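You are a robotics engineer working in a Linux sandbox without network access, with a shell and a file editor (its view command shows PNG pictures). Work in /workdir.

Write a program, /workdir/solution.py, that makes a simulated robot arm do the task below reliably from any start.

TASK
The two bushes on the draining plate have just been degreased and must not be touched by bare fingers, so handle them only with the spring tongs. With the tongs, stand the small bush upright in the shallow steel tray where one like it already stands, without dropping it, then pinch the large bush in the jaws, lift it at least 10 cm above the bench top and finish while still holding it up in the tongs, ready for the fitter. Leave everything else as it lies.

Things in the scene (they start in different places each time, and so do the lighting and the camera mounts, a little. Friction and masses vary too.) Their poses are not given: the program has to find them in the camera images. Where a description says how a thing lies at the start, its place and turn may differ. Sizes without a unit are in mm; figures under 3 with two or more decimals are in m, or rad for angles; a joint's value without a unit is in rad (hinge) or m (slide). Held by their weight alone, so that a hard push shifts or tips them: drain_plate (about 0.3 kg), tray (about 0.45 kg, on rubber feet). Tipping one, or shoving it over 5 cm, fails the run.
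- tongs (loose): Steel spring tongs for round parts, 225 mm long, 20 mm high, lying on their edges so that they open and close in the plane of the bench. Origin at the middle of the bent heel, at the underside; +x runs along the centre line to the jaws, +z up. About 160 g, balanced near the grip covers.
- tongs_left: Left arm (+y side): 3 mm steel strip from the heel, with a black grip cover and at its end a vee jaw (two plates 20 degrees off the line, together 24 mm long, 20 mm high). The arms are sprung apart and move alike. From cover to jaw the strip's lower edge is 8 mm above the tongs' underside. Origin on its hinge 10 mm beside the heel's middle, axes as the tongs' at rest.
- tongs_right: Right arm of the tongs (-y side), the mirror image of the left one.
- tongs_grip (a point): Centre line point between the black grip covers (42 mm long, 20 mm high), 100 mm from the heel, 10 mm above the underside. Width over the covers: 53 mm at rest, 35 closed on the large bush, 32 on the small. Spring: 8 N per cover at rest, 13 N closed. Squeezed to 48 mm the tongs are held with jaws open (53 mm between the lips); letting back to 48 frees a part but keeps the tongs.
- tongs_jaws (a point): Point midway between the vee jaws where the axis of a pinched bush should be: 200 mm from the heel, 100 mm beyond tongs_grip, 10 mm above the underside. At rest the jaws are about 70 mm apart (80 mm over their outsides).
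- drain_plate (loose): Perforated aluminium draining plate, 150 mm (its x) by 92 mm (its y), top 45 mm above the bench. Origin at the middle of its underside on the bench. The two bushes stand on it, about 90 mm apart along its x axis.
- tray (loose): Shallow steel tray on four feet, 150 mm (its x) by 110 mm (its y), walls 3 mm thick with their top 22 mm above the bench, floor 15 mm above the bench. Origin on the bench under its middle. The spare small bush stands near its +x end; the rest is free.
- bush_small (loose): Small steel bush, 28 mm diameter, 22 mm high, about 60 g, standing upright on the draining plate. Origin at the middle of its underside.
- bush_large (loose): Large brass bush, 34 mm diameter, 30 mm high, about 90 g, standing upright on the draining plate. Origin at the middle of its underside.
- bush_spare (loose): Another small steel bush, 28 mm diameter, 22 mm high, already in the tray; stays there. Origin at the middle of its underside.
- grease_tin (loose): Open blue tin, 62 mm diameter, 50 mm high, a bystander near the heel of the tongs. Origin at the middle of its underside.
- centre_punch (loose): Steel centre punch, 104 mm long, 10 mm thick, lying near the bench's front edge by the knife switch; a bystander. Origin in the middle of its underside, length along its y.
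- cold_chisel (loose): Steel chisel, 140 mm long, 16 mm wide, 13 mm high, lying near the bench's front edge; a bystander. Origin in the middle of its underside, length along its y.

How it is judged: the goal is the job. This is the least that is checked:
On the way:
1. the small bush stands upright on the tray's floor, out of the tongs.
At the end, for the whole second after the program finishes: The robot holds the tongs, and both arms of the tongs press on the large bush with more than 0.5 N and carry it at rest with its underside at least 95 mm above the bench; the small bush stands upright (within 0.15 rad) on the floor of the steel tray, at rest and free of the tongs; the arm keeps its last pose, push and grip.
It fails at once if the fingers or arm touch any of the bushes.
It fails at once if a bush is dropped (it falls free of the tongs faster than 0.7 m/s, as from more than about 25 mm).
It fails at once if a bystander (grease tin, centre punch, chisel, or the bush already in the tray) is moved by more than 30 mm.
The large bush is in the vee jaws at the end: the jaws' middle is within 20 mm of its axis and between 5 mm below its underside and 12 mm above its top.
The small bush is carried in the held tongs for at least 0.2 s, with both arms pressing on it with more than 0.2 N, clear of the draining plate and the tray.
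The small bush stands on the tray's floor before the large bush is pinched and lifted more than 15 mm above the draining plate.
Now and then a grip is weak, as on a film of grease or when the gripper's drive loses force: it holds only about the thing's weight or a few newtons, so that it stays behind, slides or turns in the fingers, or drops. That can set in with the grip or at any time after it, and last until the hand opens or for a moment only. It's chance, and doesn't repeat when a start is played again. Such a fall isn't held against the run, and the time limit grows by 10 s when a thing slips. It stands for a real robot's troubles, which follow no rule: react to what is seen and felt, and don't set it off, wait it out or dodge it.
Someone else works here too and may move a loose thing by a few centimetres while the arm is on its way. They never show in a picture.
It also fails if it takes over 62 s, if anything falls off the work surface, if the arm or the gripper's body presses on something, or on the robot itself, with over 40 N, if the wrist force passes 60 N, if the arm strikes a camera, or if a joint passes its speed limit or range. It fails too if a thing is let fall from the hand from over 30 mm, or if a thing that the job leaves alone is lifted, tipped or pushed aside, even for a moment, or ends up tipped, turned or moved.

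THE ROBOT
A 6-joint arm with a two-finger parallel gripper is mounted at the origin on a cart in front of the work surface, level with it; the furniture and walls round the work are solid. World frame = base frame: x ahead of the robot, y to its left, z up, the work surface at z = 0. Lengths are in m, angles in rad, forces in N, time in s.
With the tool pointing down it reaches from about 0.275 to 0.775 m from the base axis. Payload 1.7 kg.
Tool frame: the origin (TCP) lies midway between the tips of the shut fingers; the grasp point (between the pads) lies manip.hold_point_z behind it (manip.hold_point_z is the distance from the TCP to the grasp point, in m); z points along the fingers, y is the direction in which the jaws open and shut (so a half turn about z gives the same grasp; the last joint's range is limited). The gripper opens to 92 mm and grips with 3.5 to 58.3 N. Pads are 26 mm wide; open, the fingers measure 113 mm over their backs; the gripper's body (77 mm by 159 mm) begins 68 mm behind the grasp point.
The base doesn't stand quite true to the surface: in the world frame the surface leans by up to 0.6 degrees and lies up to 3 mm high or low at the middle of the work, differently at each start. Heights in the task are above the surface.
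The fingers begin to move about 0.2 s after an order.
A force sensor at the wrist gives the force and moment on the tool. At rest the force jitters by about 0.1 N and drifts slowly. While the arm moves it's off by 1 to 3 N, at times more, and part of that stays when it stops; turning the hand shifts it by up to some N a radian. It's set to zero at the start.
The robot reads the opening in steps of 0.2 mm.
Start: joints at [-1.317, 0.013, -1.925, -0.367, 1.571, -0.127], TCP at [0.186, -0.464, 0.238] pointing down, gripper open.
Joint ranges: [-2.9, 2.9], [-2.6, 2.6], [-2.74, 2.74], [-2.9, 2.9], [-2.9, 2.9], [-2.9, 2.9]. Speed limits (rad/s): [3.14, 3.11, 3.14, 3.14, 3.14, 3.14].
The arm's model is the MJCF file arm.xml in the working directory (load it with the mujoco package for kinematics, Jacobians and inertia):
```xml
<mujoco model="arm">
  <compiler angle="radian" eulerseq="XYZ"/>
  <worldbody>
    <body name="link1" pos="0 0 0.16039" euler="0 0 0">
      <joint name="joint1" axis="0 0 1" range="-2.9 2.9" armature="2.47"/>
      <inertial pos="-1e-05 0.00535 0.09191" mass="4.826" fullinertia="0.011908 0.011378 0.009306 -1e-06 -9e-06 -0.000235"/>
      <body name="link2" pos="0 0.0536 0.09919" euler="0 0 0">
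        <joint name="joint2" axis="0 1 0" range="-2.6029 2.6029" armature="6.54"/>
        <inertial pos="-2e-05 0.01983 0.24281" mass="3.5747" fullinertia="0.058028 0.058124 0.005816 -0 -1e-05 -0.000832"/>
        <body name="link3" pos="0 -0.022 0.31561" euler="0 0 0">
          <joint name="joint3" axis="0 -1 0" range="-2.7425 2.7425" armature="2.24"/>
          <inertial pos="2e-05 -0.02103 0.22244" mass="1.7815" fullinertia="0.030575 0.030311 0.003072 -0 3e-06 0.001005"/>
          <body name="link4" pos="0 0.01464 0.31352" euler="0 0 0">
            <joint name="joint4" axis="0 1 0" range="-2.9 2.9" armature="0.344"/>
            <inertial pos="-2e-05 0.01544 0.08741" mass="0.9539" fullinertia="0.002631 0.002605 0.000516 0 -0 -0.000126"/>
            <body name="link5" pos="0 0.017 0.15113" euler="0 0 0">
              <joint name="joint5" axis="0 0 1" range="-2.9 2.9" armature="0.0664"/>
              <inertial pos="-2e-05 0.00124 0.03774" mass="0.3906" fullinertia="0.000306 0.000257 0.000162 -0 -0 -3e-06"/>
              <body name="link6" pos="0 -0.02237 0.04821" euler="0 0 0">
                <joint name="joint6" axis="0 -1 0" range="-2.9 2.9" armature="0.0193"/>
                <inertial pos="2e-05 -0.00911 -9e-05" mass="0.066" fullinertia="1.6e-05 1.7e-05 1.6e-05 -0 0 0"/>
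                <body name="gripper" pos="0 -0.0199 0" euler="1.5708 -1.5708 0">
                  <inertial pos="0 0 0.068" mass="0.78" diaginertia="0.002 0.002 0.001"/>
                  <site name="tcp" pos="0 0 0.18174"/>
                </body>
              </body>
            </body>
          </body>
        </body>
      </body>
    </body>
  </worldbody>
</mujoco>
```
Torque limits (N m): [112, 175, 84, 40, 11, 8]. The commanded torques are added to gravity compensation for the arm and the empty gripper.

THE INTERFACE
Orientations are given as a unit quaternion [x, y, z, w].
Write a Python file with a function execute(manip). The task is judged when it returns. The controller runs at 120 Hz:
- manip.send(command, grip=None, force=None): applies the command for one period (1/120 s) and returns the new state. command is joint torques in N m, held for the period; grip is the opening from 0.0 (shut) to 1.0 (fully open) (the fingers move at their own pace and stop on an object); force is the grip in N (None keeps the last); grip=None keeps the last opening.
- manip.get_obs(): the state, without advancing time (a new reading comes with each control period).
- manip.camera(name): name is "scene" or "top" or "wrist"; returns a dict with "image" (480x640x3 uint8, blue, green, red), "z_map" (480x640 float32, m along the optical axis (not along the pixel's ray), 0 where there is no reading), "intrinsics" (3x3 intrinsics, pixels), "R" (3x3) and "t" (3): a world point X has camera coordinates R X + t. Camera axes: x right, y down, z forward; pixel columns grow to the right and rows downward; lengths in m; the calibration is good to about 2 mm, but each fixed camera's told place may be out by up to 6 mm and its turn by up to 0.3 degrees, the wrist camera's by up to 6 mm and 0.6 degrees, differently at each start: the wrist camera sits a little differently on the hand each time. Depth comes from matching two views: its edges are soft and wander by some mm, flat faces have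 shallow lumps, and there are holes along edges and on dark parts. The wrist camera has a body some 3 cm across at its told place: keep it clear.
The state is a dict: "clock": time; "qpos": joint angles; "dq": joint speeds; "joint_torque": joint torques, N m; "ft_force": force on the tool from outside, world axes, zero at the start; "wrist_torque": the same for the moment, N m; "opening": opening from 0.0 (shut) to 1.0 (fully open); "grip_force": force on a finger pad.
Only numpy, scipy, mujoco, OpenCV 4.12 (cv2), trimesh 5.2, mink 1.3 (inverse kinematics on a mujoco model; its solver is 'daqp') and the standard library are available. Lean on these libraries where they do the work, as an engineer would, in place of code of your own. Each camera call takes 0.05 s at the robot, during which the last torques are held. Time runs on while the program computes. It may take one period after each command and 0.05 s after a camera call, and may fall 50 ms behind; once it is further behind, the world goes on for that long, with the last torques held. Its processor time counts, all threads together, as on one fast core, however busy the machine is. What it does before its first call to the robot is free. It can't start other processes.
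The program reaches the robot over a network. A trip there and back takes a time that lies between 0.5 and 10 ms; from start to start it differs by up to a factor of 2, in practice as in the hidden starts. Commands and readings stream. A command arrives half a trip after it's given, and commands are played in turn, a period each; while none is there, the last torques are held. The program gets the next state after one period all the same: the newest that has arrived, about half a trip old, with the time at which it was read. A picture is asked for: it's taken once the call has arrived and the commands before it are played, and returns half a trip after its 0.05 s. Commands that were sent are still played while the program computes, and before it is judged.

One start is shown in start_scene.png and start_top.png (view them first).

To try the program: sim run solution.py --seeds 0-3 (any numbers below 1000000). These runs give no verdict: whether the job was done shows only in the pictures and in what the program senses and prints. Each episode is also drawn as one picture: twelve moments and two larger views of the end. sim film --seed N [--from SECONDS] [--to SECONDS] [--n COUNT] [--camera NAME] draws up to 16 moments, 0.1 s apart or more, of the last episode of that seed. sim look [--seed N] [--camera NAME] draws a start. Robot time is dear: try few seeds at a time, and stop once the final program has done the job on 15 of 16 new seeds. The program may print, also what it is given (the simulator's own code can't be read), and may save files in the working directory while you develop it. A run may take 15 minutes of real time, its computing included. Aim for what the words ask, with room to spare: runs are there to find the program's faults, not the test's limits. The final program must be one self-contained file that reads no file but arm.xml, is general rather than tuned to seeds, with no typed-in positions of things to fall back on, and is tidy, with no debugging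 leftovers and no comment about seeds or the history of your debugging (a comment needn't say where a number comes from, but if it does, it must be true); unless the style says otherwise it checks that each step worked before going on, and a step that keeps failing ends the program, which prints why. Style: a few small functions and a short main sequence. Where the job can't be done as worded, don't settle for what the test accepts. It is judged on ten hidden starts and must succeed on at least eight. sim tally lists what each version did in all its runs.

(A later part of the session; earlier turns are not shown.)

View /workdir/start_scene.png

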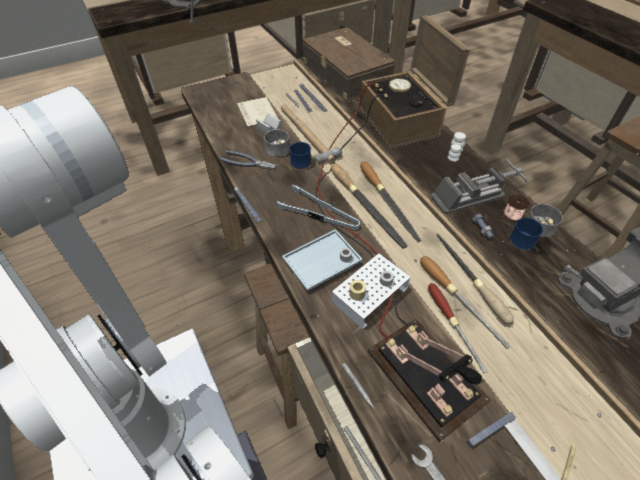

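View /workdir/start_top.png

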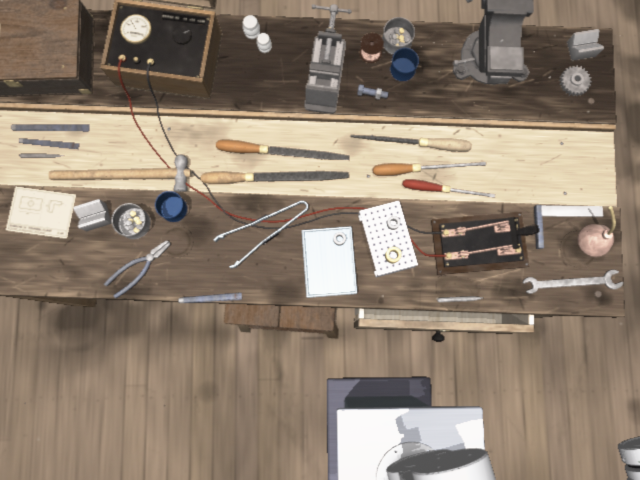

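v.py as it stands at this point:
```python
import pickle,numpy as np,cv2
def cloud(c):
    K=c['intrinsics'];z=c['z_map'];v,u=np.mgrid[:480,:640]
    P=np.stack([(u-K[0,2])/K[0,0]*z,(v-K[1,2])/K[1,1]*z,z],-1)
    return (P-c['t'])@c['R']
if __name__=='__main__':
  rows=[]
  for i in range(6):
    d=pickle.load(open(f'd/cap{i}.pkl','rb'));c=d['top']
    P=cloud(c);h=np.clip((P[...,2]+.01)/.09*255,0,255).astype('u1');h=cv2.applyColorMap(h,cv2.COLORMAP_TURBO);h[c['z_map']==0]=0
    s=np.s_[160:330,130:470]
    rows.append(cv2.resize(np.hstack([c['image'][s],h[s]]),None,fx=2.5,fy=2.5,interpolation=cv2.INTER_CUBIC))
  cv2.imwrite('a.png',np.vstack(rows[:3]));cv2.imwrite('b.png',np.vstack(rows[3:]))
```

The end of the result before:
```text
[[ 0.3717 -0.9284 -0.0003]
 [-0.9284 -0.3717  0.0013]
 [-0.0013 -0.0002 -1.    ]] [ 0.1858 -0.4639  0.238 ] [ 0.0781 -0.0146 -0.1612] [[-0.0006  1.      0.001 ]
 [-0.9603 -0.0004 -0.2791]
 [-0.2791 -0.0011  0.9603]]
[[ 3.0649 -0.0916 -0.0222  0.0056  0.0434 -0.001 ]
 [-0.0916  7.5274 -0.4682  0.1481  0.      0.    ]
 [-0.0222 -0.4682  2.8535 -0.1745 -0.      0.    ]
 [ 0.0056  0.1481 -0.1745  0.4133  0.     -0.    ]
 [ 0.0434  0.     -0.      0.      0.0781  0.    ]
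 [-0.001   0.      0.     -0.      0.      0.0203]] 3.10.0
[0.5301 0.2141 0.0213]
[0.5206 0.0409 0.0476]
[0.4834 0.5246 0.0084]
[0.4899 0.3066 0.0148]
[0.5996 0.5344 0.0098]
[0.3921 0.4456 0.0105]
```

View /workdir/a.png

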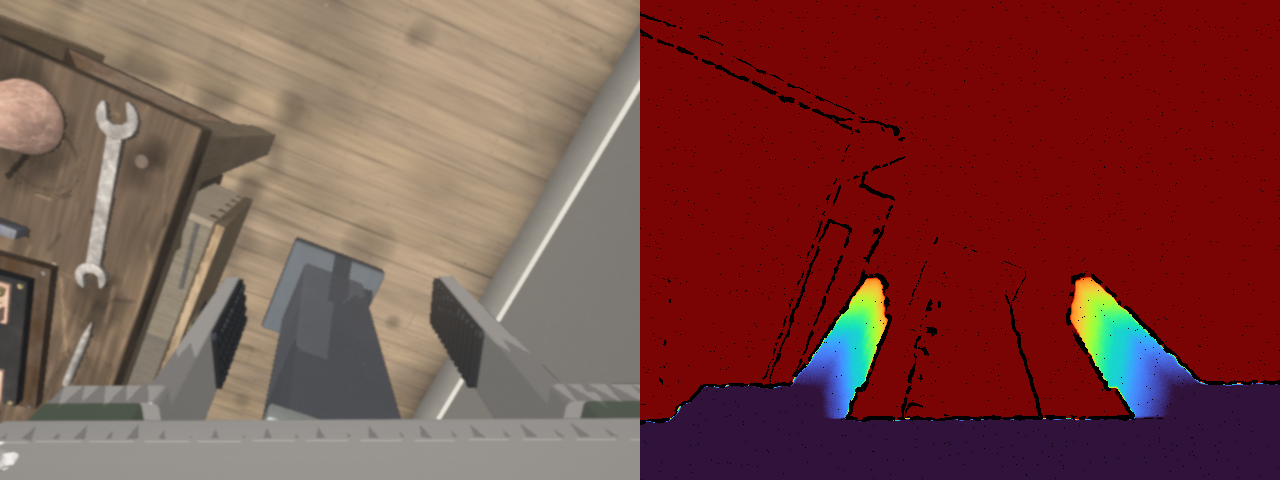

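```bash
cd /workdir; cat > base.py <<'E'
import cv2, mujoco, numpy as np
from scipy.spatial.transform import Rotation
cv2.setNumThreads(1)
DT=1/120
KP=np.array([2400,4500,2200,420,90,30.]); KD=np.array([130,260,115,18,3.6,1.0]); KI=6*KP
def down(yaw):
    c,s=np.cos(yaw),np.sin(yaw)
    return np.array([[c,s,0],[s,-c,0],[0,0,-1.]])
class Arm:
    def __init__(s,manip):
        s.m=mujoco.MjModel.from_xml_path('arm.xml'); s.m.opt.gravity[:]=0; s.d=mujoco.MjData(s.m)
        s.manip=manip; s.obs=manip.get_obs(); s.q=s.obs['qpos'].copy(); s.v=np.zeros(6); s.I=np.zeros(6)
        s.p,R=s.fk(s.q); s.yaw=np.arctan2(R[1,0],R[0,0]); s.grip=1.; s.force=30.; s.log=[]
    def fk(s,q):
        s.d.qpos[:]=q; mujoco.mj_kinematics(s.m,s.d); mujoco.mj_comPos(s.m,s.d)
        return s.d.site_xpos[0].copy(),s.d.site_xmat[0].reshape(3,3).copy()
    def ik(s,p,yaw):
        q=s.q.copy(); J=np.zeros((6,6)); G=down(yaw)
        for _ in range(2):
            x,R=s.fk(q); mujoco.mj_jacSite(s.m,s.d,J[:3],J[3:],0)
            E=G@R.T
            q+=np.linalg.solve(J,np.r_[p-x,.5*np.array([E[2,1]-E[1,2],E[0,2]-E[2,0],E[1,0]-E[0,1]])])
        return q
    def step(s,p,yaw):
        q=s.ik(p,yaw); v=(q-s.q)/DT; a=np.clip((v-s.v)/DT,-15,15)
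        s.d.qpos[:]=q; s.d.qvel[:]=v; s.d.qacc[:]=a; mujoco.mj_inverse(s.m,s.d); ff=s.d.qfrc_inverse.copy()
        e=s.q-s.v*DT-s.obs['qpos']
        s.I=np.clip(s.I+KI*e*DT,-np.array([8,10,8,4,2,1.5]),[8,10,8,4,2,1.5])
        tau=ff+KP*e+KD*(s.v-s.obs['dq'])+s.I
        s.q,s.v,s.p,s.yaw=q,v,np.array(p),yaw
        s.obs=o=s.manip.send(tau,s.grip,s.force)
        s.log.append(np.r_[o['clock'],s.p,s.fk(o['qpos'])[0],e,tau,s.I,o['ft_force'],o['wrist_torque'],o['opening'],o['grip_force'],o['dq']])
    def move(s,p,yaw,T,stop=None):
        p0,y0=s.p.copy(),s.yaw; n=int(T/DT)
        for i in range(1,n+1):
            u=i/n; u=u**3*(10-15*u+6*u*u)
            s.step(p0+(np.array(p)-p0)*u,y0+(yaw-y0)*u)
            if stop and stop(): return True
    def wait(s,T):
        for _ in range(int(T/DT)): s.step(s.p,s.yaw)
def ortho(c,img,x0,y0,nx,ny,res,z):
    K=c['intrinsics'];R=c['R'];t=c['t']
    H=K@np.c_[R[:,0]*res,R[:,1]*res,R@[x0,y0,z]+t]
    return cv2.warpPerspective(img,H,(nx,ny),flags=cv2.INTER_LINEAR|cv2.WARP_INVERSE_MAP)
HALF=np.array([[0,0],[3,7],[10,10],[188,35],[200,38.5],[212,36]])*1e-3-[.1,0]
def coarse(c):
    g=ortho(c,c['image'].min(2),.25,-.2,250,480,.002,.018)
    g=cv2.morphologyEx(g,cv2.MORPH_TOPHAT,np.ones((6,6),'u1')).astype('f4')
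    g=cv2.GaussianBlur(np.minimum(g,80),(0,0),1.2)
    best=(0,)
    for a in np.radians(np.arange(0,360,3)):
        T=np.zeros((129,129),'u1');Q=np.array([[np.cos(a),np.sin(a)],[-np.sin(a),np.cos(a)]])
        for s in(1,-1): cv2.polylines(T,[np.int32(((HALF*[1,s])@Q/.002+64)*16)],False,255,1,cv2.LINE_AA,4)
        r=cv2.matchTemplate(g,cv2.GaussianBlur(T.astype('f4'),(0,0),1.2),cv2.TM_CCOEFF_NORMED)
        _,v,_,l=cv2.minMaxLoc(r)
        if v>best[0]:best=(v,.25+(l[0]+64)*.002,-.2+(l[1]+64)*.002,a)
    return best
E
python - <<'E'
from base import *
import pickle,time
for i in range(6):
    t=time.time();print(coarse(pickle.load(open(f'd/cap{i}.pkl','rb'))['top']),time.time()-t)
E
```

```text
(0.7833989858627319, 0.502, 0.428, np.float64(4.9218284906240095)) 0.18641185760498047
(0.8181324005126953, 0.498, 0.432, np.float64(5.445427266222308)) 0.1667928695678711
(0.8487005829811096, 0.488, 0.426, np.float64(4.76474885794452)) 0.16425681114196777
(0.7846277952194214, 0.504, 0.432, np.float64(4.6600291028248595)) 0.15355277061462402
(0.7982204556465149, 0.532, 0.424, np.float64(4.71238898038469)) 0.15607810020446777
(0.7420177459716797, 0.51, 0.456, np.float64(5.235987755982989)) 0.23044252395629883
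```

```bash
cd /workdir; cat base.py > e1.py; cat >> e1.py <<'E'
import pickle,time
def execute(manip):
    A=Arm(manip); S={}
    def snap(n,cam='wrist'):
        A.wait(.3); A.obs=manip.send(A.I); c=manip.camera(cam); c['obs']=manip.get_obs(); c['fk']=A.fk(c['obs']['qpos']); S[n]=c; return c
    top=snap('top','top'); _,x,y,a=coarse(top); a=(a+np.pi-.7)%(2*np.pi)-np.pi+.7
    K=top['intrinsics'];z=top['z_map'];v,u=np.mgrid[:480,:640]
    P=(np.stack([(u-K[0,2])/K[0,0]*z,(v-K[1,2])/K[1,1]*z,z],-1)-top['t'])@top['R']
    m=(P[...,2]>.035)&(P[...,2]<.09)&(abs(P[...,0]-.5)<.12)&(abs(P[...,1]-.05)<.15)&(top['image'].min(2)>180)
    pl=np.median(P[m],0); print(x,y,a,pl)
    snap('start')
    A.move([.45,-.1,.24],-.8,1.3);A.move([x,y,.16],a,1.8); snap('t16')
    A.move([x,y,.08],a,.7); snap('t08')
    A.move([x,y,.03],a,.6); snap('t03')
    f0=A.obs['ft_force'][2]
    hit=A.move([x,y,-.008],a,2.5,lambda:A.obs['ft_force'][2]-f0>4); z=A.fk(A.obs['qpos'])[0][2]; print('bench',hit,z)
    A.move([x,y,z+.002],a,.3); snap('t00')
    A.grip=48/92;A.wait(1.0); snap('g48')
    A.move([x,y,.11],a,1.); snap('up')
    A.move([pl[0],pl[1]+.1,.11],-np.pi/2,1.5); snap('plate11')
    A.move([pl[0],pl[1]+.1,.085],-np.pi/2,.5); snap('plate085')
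    A.move([pl[0],pl[1]+.28,.085],-np.pi/2,1.); snap('tray085')
    A.grip=34/92;A.wait(.8);snap('g34')
    A.grip=0;A.wait(.8);snap('g0')
    A.grip=48/92;A.wait(.8);snap('g48b')
    pickle.dump((S,np.array(A.log)),open('d/e1_%d.pkl'%int(x*1e3),'wb'))
E
sim run e1.py --seeds 0-1; ls d pics
```

```text
seed 0: ran (20.12 s, 0.18 s of it while the program computed)
  peaks (forces smoothed over 0.04 s; joint_speed as a share of its limit): {'wrist_N': 7.7, 'joint_speed': 0.59}
  printed:
    0.488 0.426 -1.5184364492350666 [0.48086282 0.03643883 0.05160221]
    bench True 0.003916364191962396
seed 1: ran (20.38 s, 0.28 s of it while the program computed)
  peaks (forces smoothed over 0.04 s; joint_speed as a share of its limit): {'wrist_N': 16.75, 'joint_speed': 0.53}
  printed:
    0.502 0.428 -1.3613568165555778 [0.51659755 0.0327299  0.04962677]
    bench True 4.434933720284806e-05
seed 0 drawn, picture: /workdir/pics/film_8_0.png
seed 1 drawn, picture: /workdir/pics/film_8_1.png
2 run
d:
cap0.pkl
cap1.pkl
cap2.pkl
cap3.pkl
cap4.pkl
cap5.pkl
e1_488.pkl
e1_502.pkl

pics:
film_8_0.png
film_8_1.png
```

```bash
cd /workdir; cat > t2.py <<'E'
import pickle,numpy as np,cv2,sys
from v import cloud
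S,L=pickle.load(open('d/e1_488.pkl','rb'))
def tile(n,lo=-.01,hi=.08):
    c=S[n];P=cloud(c);h=cv2.applyColorMap(np.clip((P[...,2]-lo)/(hi-lo)*255,0,255).astype('u1'),cv2.COLORMAP_TURBO);h[c['z_map']==0]=0
    return np.vstack([c['image'],h])
cv2.imwrite('a.png',np.hstack([tile('t16',-.01,.04),tile('t08',-.01,.04),tile('g48',-.01,.04)]))
cv2.imwrite('b.png',np.hstack([tile('plate085',.03,.12),tile('tray085',0,.12),tile('g0',0,.12)]))
def plot(series,name):
    ims=[]
    for lab,Y in series:
        im=np.full((190,1700,3),255,'u1');lo,hi=Y.min(),Y.max();t=L[:,0]
        for s in range(int(t[-1])+1): x=int(s/t[-1]*1699);cv2.line(im,(x,0),(x,189),(220,220,220));cv2.putText(im,str(s),(x,186),0,.35,(0,0,0))
        if lo<0<hi:y=int(185-(-lo)/(hi-lo)*180);cv2.line(im,(0,y),(1699,y),(200,200,200))
        for k in range(Y.shape[1]):cv2.polylines(im,[np.int32(np.c_[t/t[-1]*1699,185-(Y[:,k]-lo)/(hi-lo+1e-9)*180])],False,[(0,0,255),(0,160,0),(255,0,0),(0,160,200),(200,0,200),(0,0,0)][k])
        cv2.putText(im,f'{lab} {lo:.3f}..{hi:.3f}',(5,15),0,.5,(0,0,0));ims.append(im)
    cv2.imwrite(name,np.vstack(ims))
plot([('poserr',1e3*(L[:,4:7]-L[:,1:4])),('e',1e3*L[:,7:13]),('I',L[:,19:25]),('F',L[:,25:28]),('T',L[:,28:31]),('open',L[:,31:32]*92),('gf',L[:,32:33])],'c.png')
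for n,c in S.items():print(n,round(c['obs']['opening']*92,1),round(c['obs']['grip_force'],1),c['obs']['ft_force'].round(2),c['obs']['wrist_torque'].round(3),c['obs']['dq'].round(3))
E
python t2.py
```

View /workdir/a.png

View /workdir/b.png

View /workdir/c.png

View /workdir/pics/film_8_0.png

```text
top 92.0 0.0 [ 0.03 -0.32 -0.04] [-0.015  0.001 -0.006] [ 0.     0.001 -0.001 -0.001 -0.    -0.001]
start 92.0 0.0 [ 0.1  -0.08 -0.01] [-0.004 -0.007 -0.005] [-0.    -0.001 -0.002  0.    -0.     0.   ]
t16 92.0 0.0 [ 2.41 -0.68 -0.1 ] [-0.032 -0.09  -0.006] [-0.002  0.001 -0.001 -0.     0.002 -0.001]
t08 92.0 0.0 [ 2.46 -0.93 -0.09] [-0.033 -0.068 -0.003] [ 0.001 -0.     0.001 -0.     0.001  0.001]
t03 92.0 0.0 [ 2.7  -0.69 -0.27] [-0.035 -0.084 -0.011] [-0.001  0.001  0.    -0.    -0.    -0.001]
t00 92.0 0.0 [ 2.51 -0.83  0.02] [-0.036 -0.069  0.003] [ 0.     0.    -0.001  0.    -0.    -0.   ]
g48 48.2 9.4 [ 2.28 -1.09 -0.25] [-0.043 -0.026 -0.004] [-0.     0.001 -0.001 -0.     0.     0.   ]
up 48.2 9.2 [ 2.34 -0.71 -1.81] [-0.015 -0.084  0.003] [ 0.003 -0.002  0.001 -0.    -0.001 -0.   ]
plate11 48.2 9.2 [ 3.   -0.76 -1.54] [-0.024 -0.102  0.001] [0.    0.001 0.001 0.001 0.001 0.   ]
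plate085 48.2 9.2 [ 3.1  -1.38 -1.57] [-0.043 -0.095 -0.003] [ 0.001  0.    -0.001 -0.002 -0.     0.001]
tray085 48.2 9.2 [ 2.9  -1.27 -1.61] [-0.02  -0.096 -0.003] [-0.     0.     0.001 -0.001  0.    -0.001]
g34 34.5 17.2 [ 2.92 -1.07 -1.76] [-0.017 -0.095 -0.011] [0.    0.001 0.    0.001 0.001 0.001]
g0 25.9 29.9 [ 2.86 -1.22 -1.76] [-0.025 -0.095 -0.006] [-0.    -0.    -0.     0.    -0.    -0.001]
g48b 48.2 9.2 [ 2.89 -1.18 -1.82] [-0.015 -0.087  0.005] [ 0.     0.001  0.001 -0.001  0.    -0.001]
```

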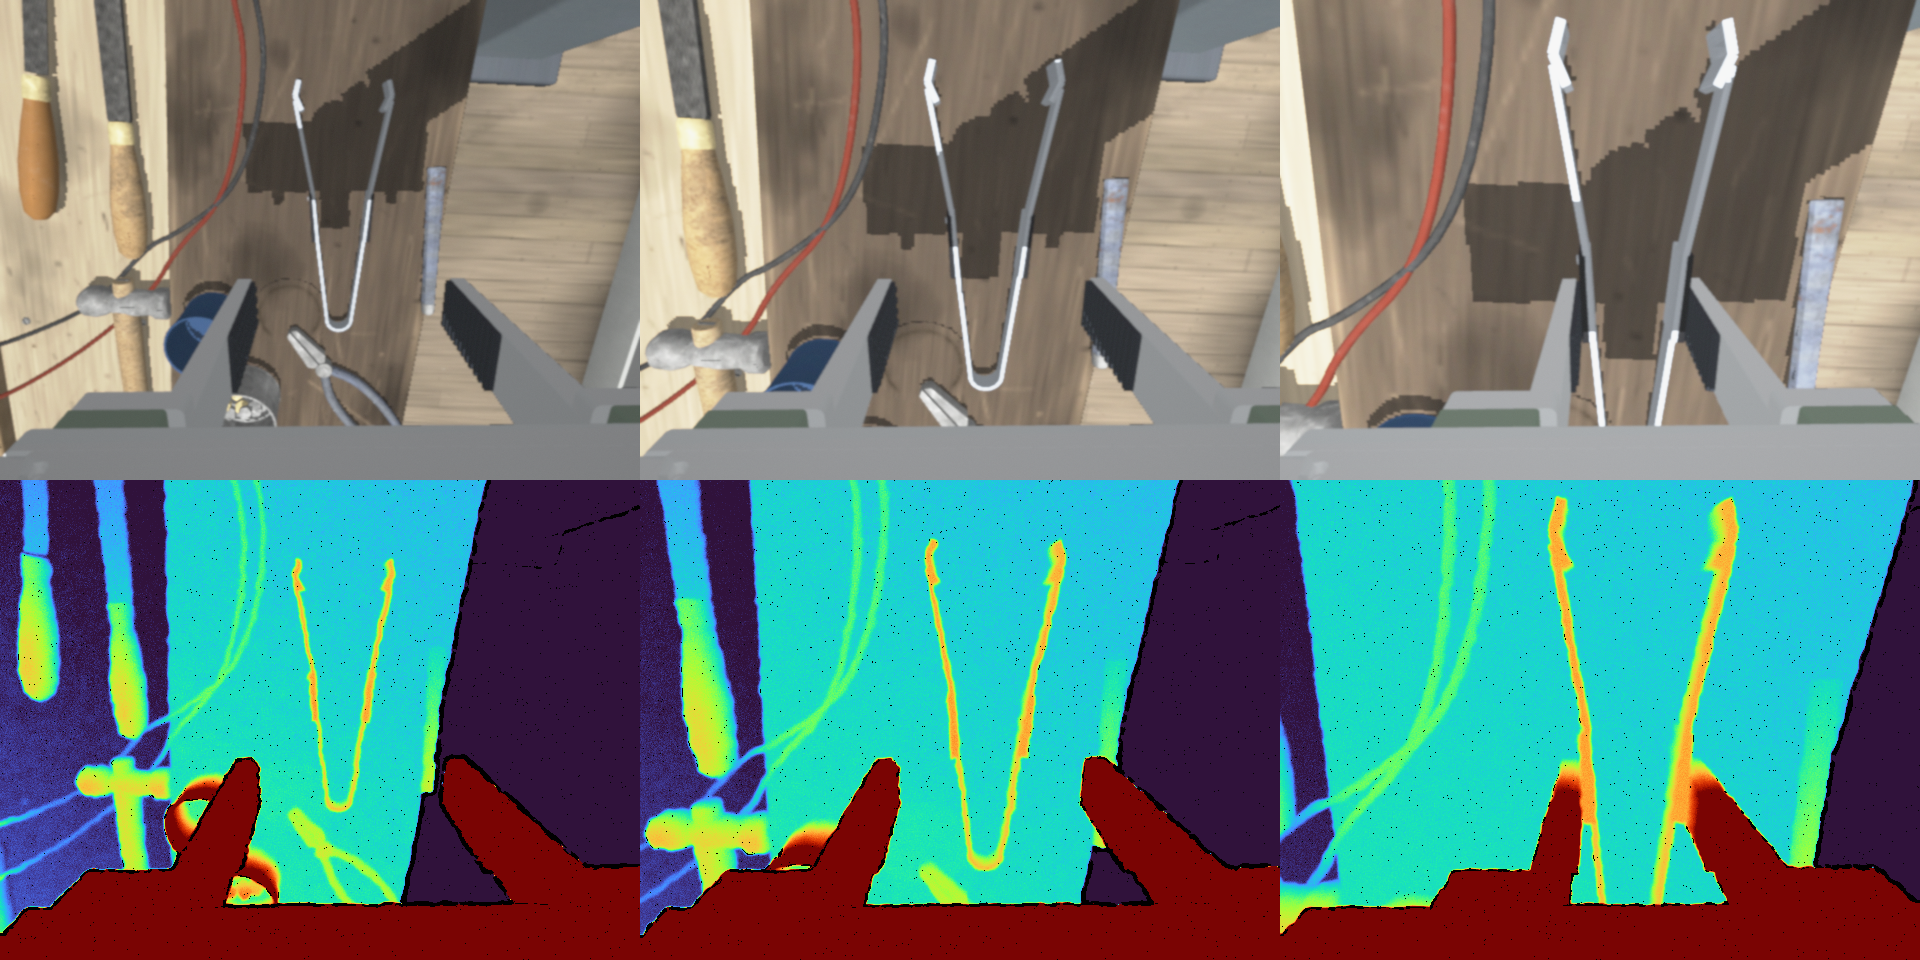

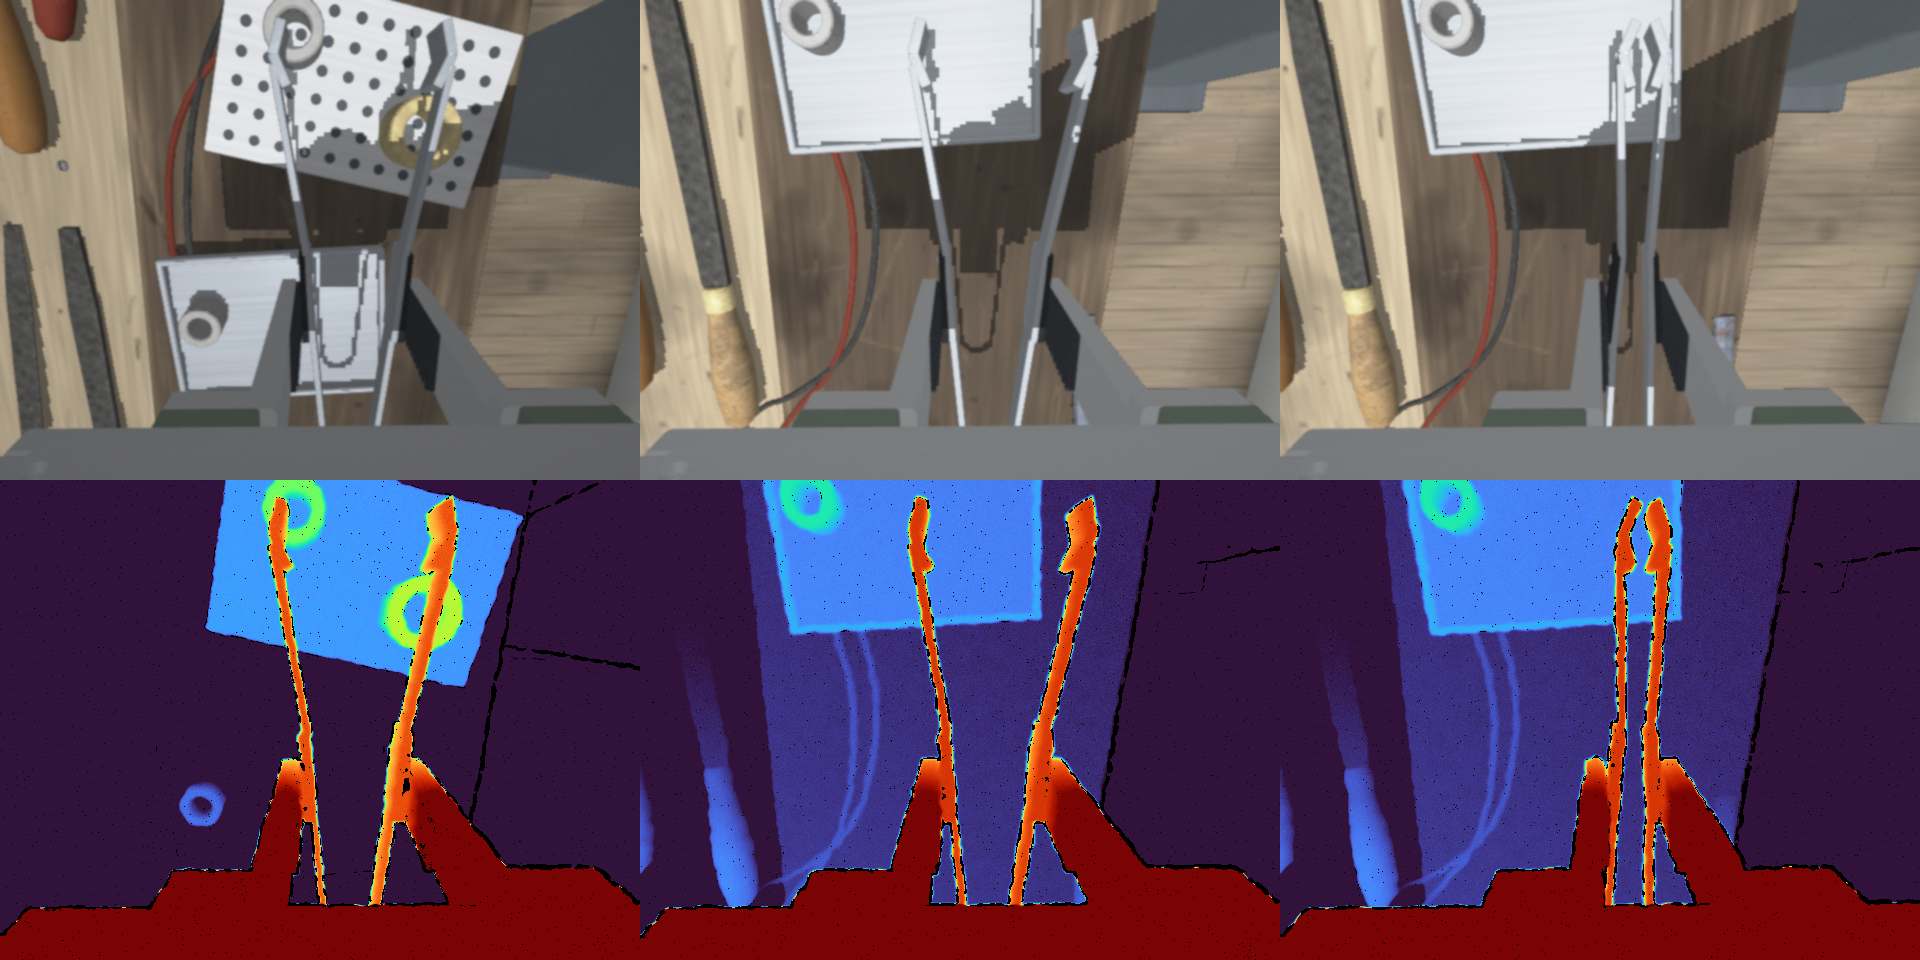

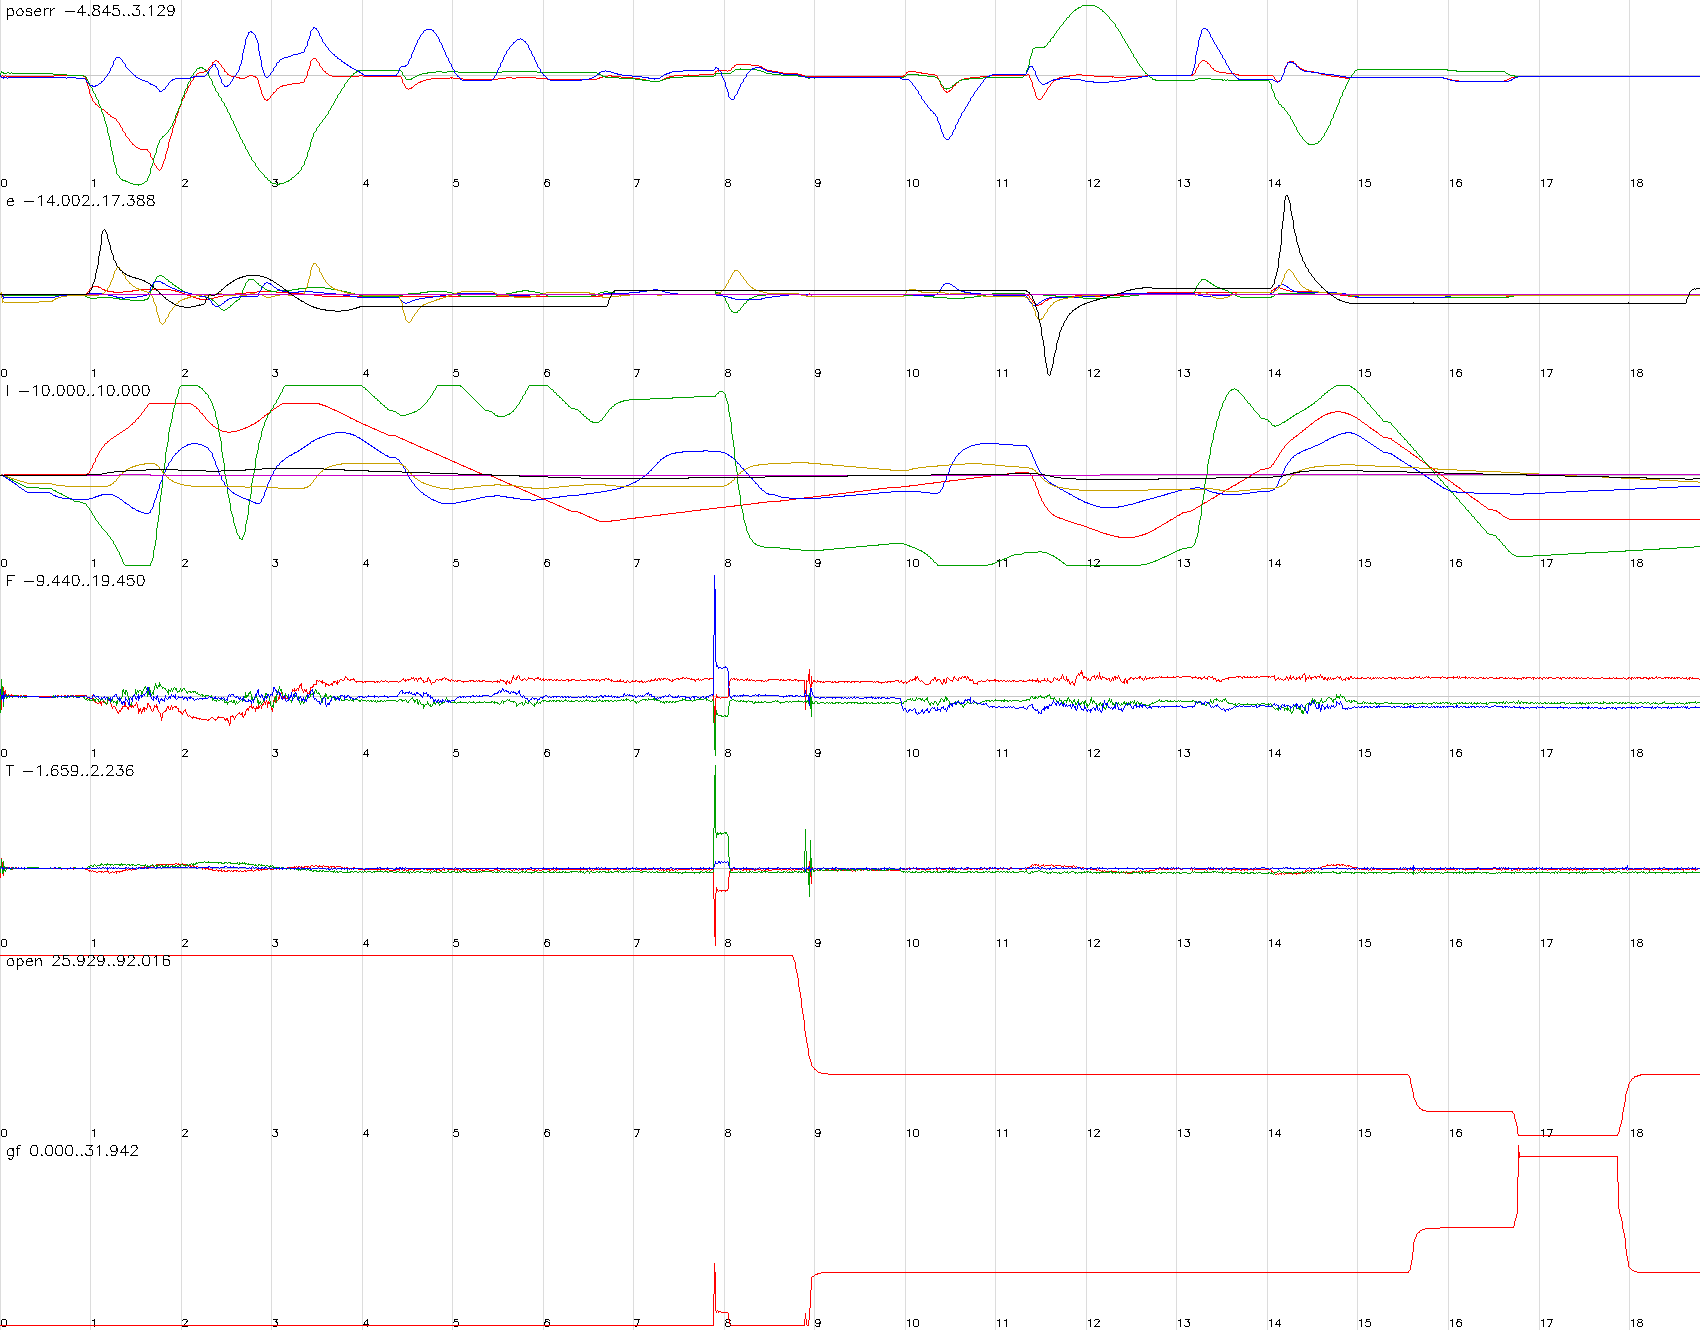

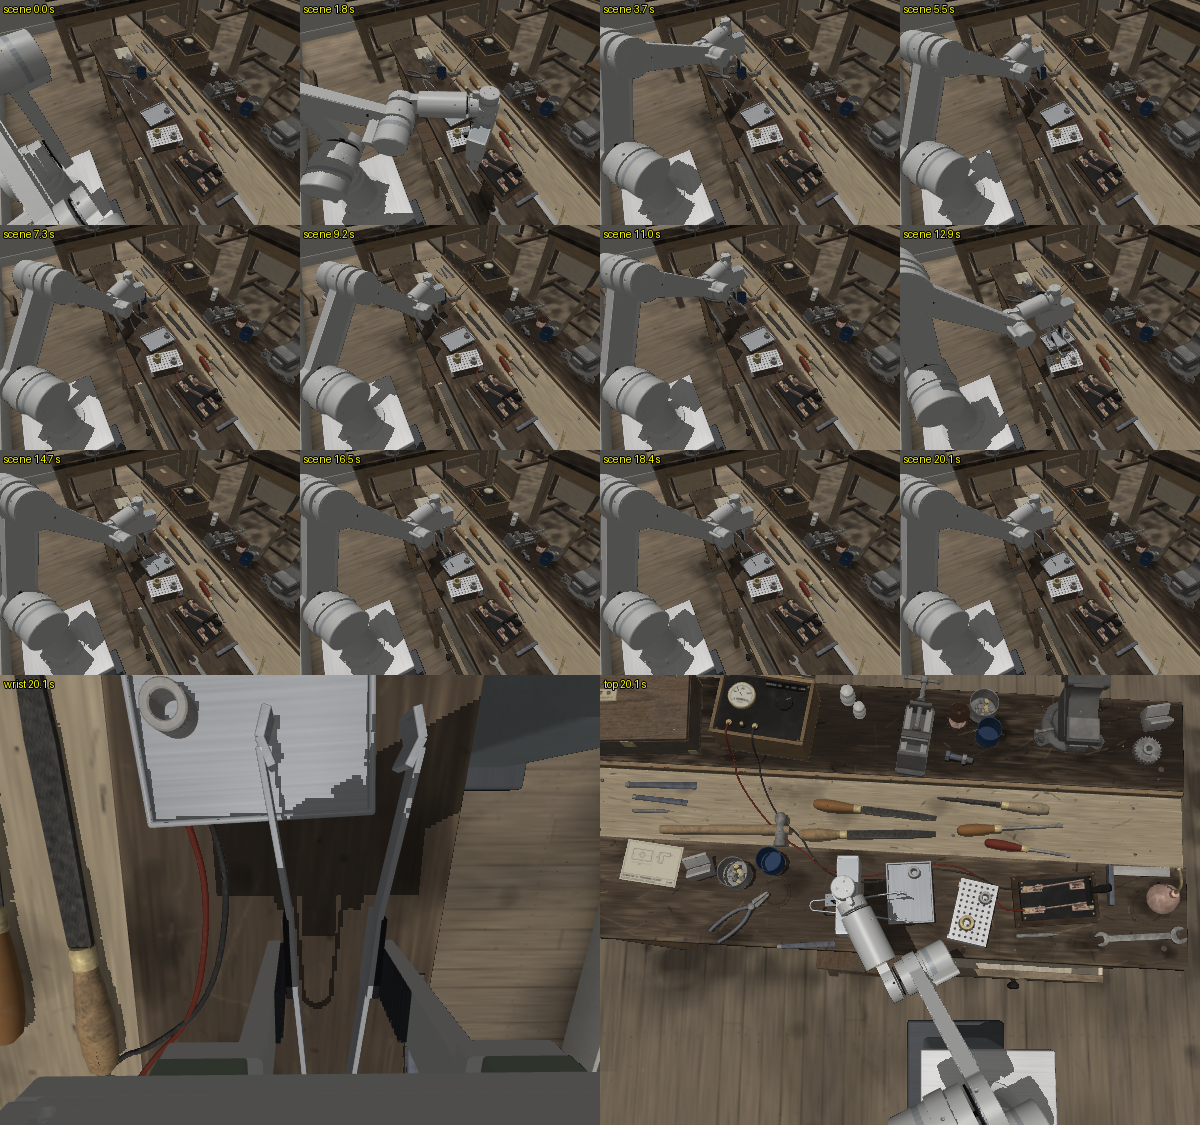

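```bash
cd /workdir; cat > t3.py <<'E'
import pickle,numpy as np,cv2
from v import cloud
im=np.full((1300,1700,3),255,'u1')
def sc(P,ox,oy,s,col):
    for x,y in P*1000*s:
        x,y=int(ox+x),int(oy+y)
        if 0<=x<1700 and 0<=y<1300: im[y,x]=col
def grid(ox,oy,s,xr,yr):
    for x in range(xr[0],xr[1]+1,10):cv2.line(im,(ox+x*s,oy+yr[0]*s),(ox+x*s,oy+yr[1]*s),(225,225,225) if x else (150,150,150));cv2.putText(im,str(x),(ox+x*s,oy+yr[1]*s+10),0,.3,(0,0,0))
    for y in range(yr[0],yr[1]+1,10):cv2.line(im,(ox+xr[0]*s,oy+y*s),(ox+xr[1]*s,oy+y*s),(225,225,225) if y else (150,150,150));cv2.putText(im,str(y),(ox+xr[0]*s,oy+y*s),0,.3,(0,0,0))
grid(200,420,7,(-20,30),(-50,10));grid(1050,420,7,(-80,80),(-50,10));grid(700,850,6,(-110,130),(-50,50))
for f,col in(('488',(0,0,255)),('502',(255,0,0))):
    S,L=pickle.load(open(f'd/e1_{f}.pkl','rb'))
    for n in('start','t16','t08','t03','t00','g48'):
        c=S[n];p,R=c['fk'];W=cloud(c);P=(W-p)@R
        b=W[(abs(W[...,2])<.012)&(np.hypot(P[...,0],P[...,1])<.05)][:,2]
        print(f,n,np.median(b) if len(b) else 0,p[2])
    c=S['start'];p,R=c['fk'];P=(cloud(c)-p)@R;P=P[(c['z_map']>0)&(P[...,2]<.03)&(P[...,2]>-.05)]
    sc(P[:,[0,2]],200,420,7,col);sc(P[:,[1,2]],1050,420,7,col)
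    for n,cc in(('t03',col),('g48',col),('g0',(0,150,0)))[:3 if f=='488' else 0]:
        c=S[n];p,R=c['fk'];P=((cloud(c)-p)@R)[c['z_map']>0]
        m=(P[:,0]>.03)&(P[:,0]<.08)&(abs(P[:,1])<.04)&(P[:,2]<.03)&(P[:,2]>-.04)
        top=np.percentile(P[m,2],1);print(n,top,np.percentile(P[m,2],[3,10,30,50]))
        sc(P[(abs(P[:,2]-top)<.003)][:,:2],700,850,6,(0,0,0) if n=='t03' else cc)
    c=S['t08'];p,R=c['fk'];W=cloud(c);P=(W-p)@R;b=np.median(W[(abs(W[...,2])<.012)&(np.hypot(P[...,0],P[...,1])<.05)][:,2])
    if f=='488':sc(P[(abs(W[...,2]-b-.019)<.005)&(abs(P[...,1])<.06)][:,:2],700,850,6,(255,0,255))
cv2.imwrite('a.png',im)
E
python t3.py
```

View /workdir/a.png

```text
488 start 0 0.23784981726350007
488 t16 0.005130472228062056 0.15999503636001697
488 t08 0.005081371895334226 0.07978063311979425
488 t03 0.005052122576124678 0.029802457593834153
488 t00 0.005077944917604632 0.006076079038315335
488 g48 0.005045031726305326 0.0058440773774310895
t03 0.004839094802885054 [0.00562427 0.01103267 0.02453541 0.02506268]
g48 -0.019392968351373833 [-0.01869958 -0.01494769  0.00053087  0.00107314]
g0 -0.019656959797211677 [-0.01925852 -0.01874256 -0.01792465 -0.01674327]
502 start 0 0.2378768453195959
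502 t16 0.0004582058185291695 0.1600200696200364
502 t08 0.0003609253910356823 0.07975831570992434
502 t03 0.0002798676036304227 0.0297879576663882
502 t00 0.0002615446847553665 0.002190811426701328
502 g48 0.000255715352847913 0.002004271516790168
```

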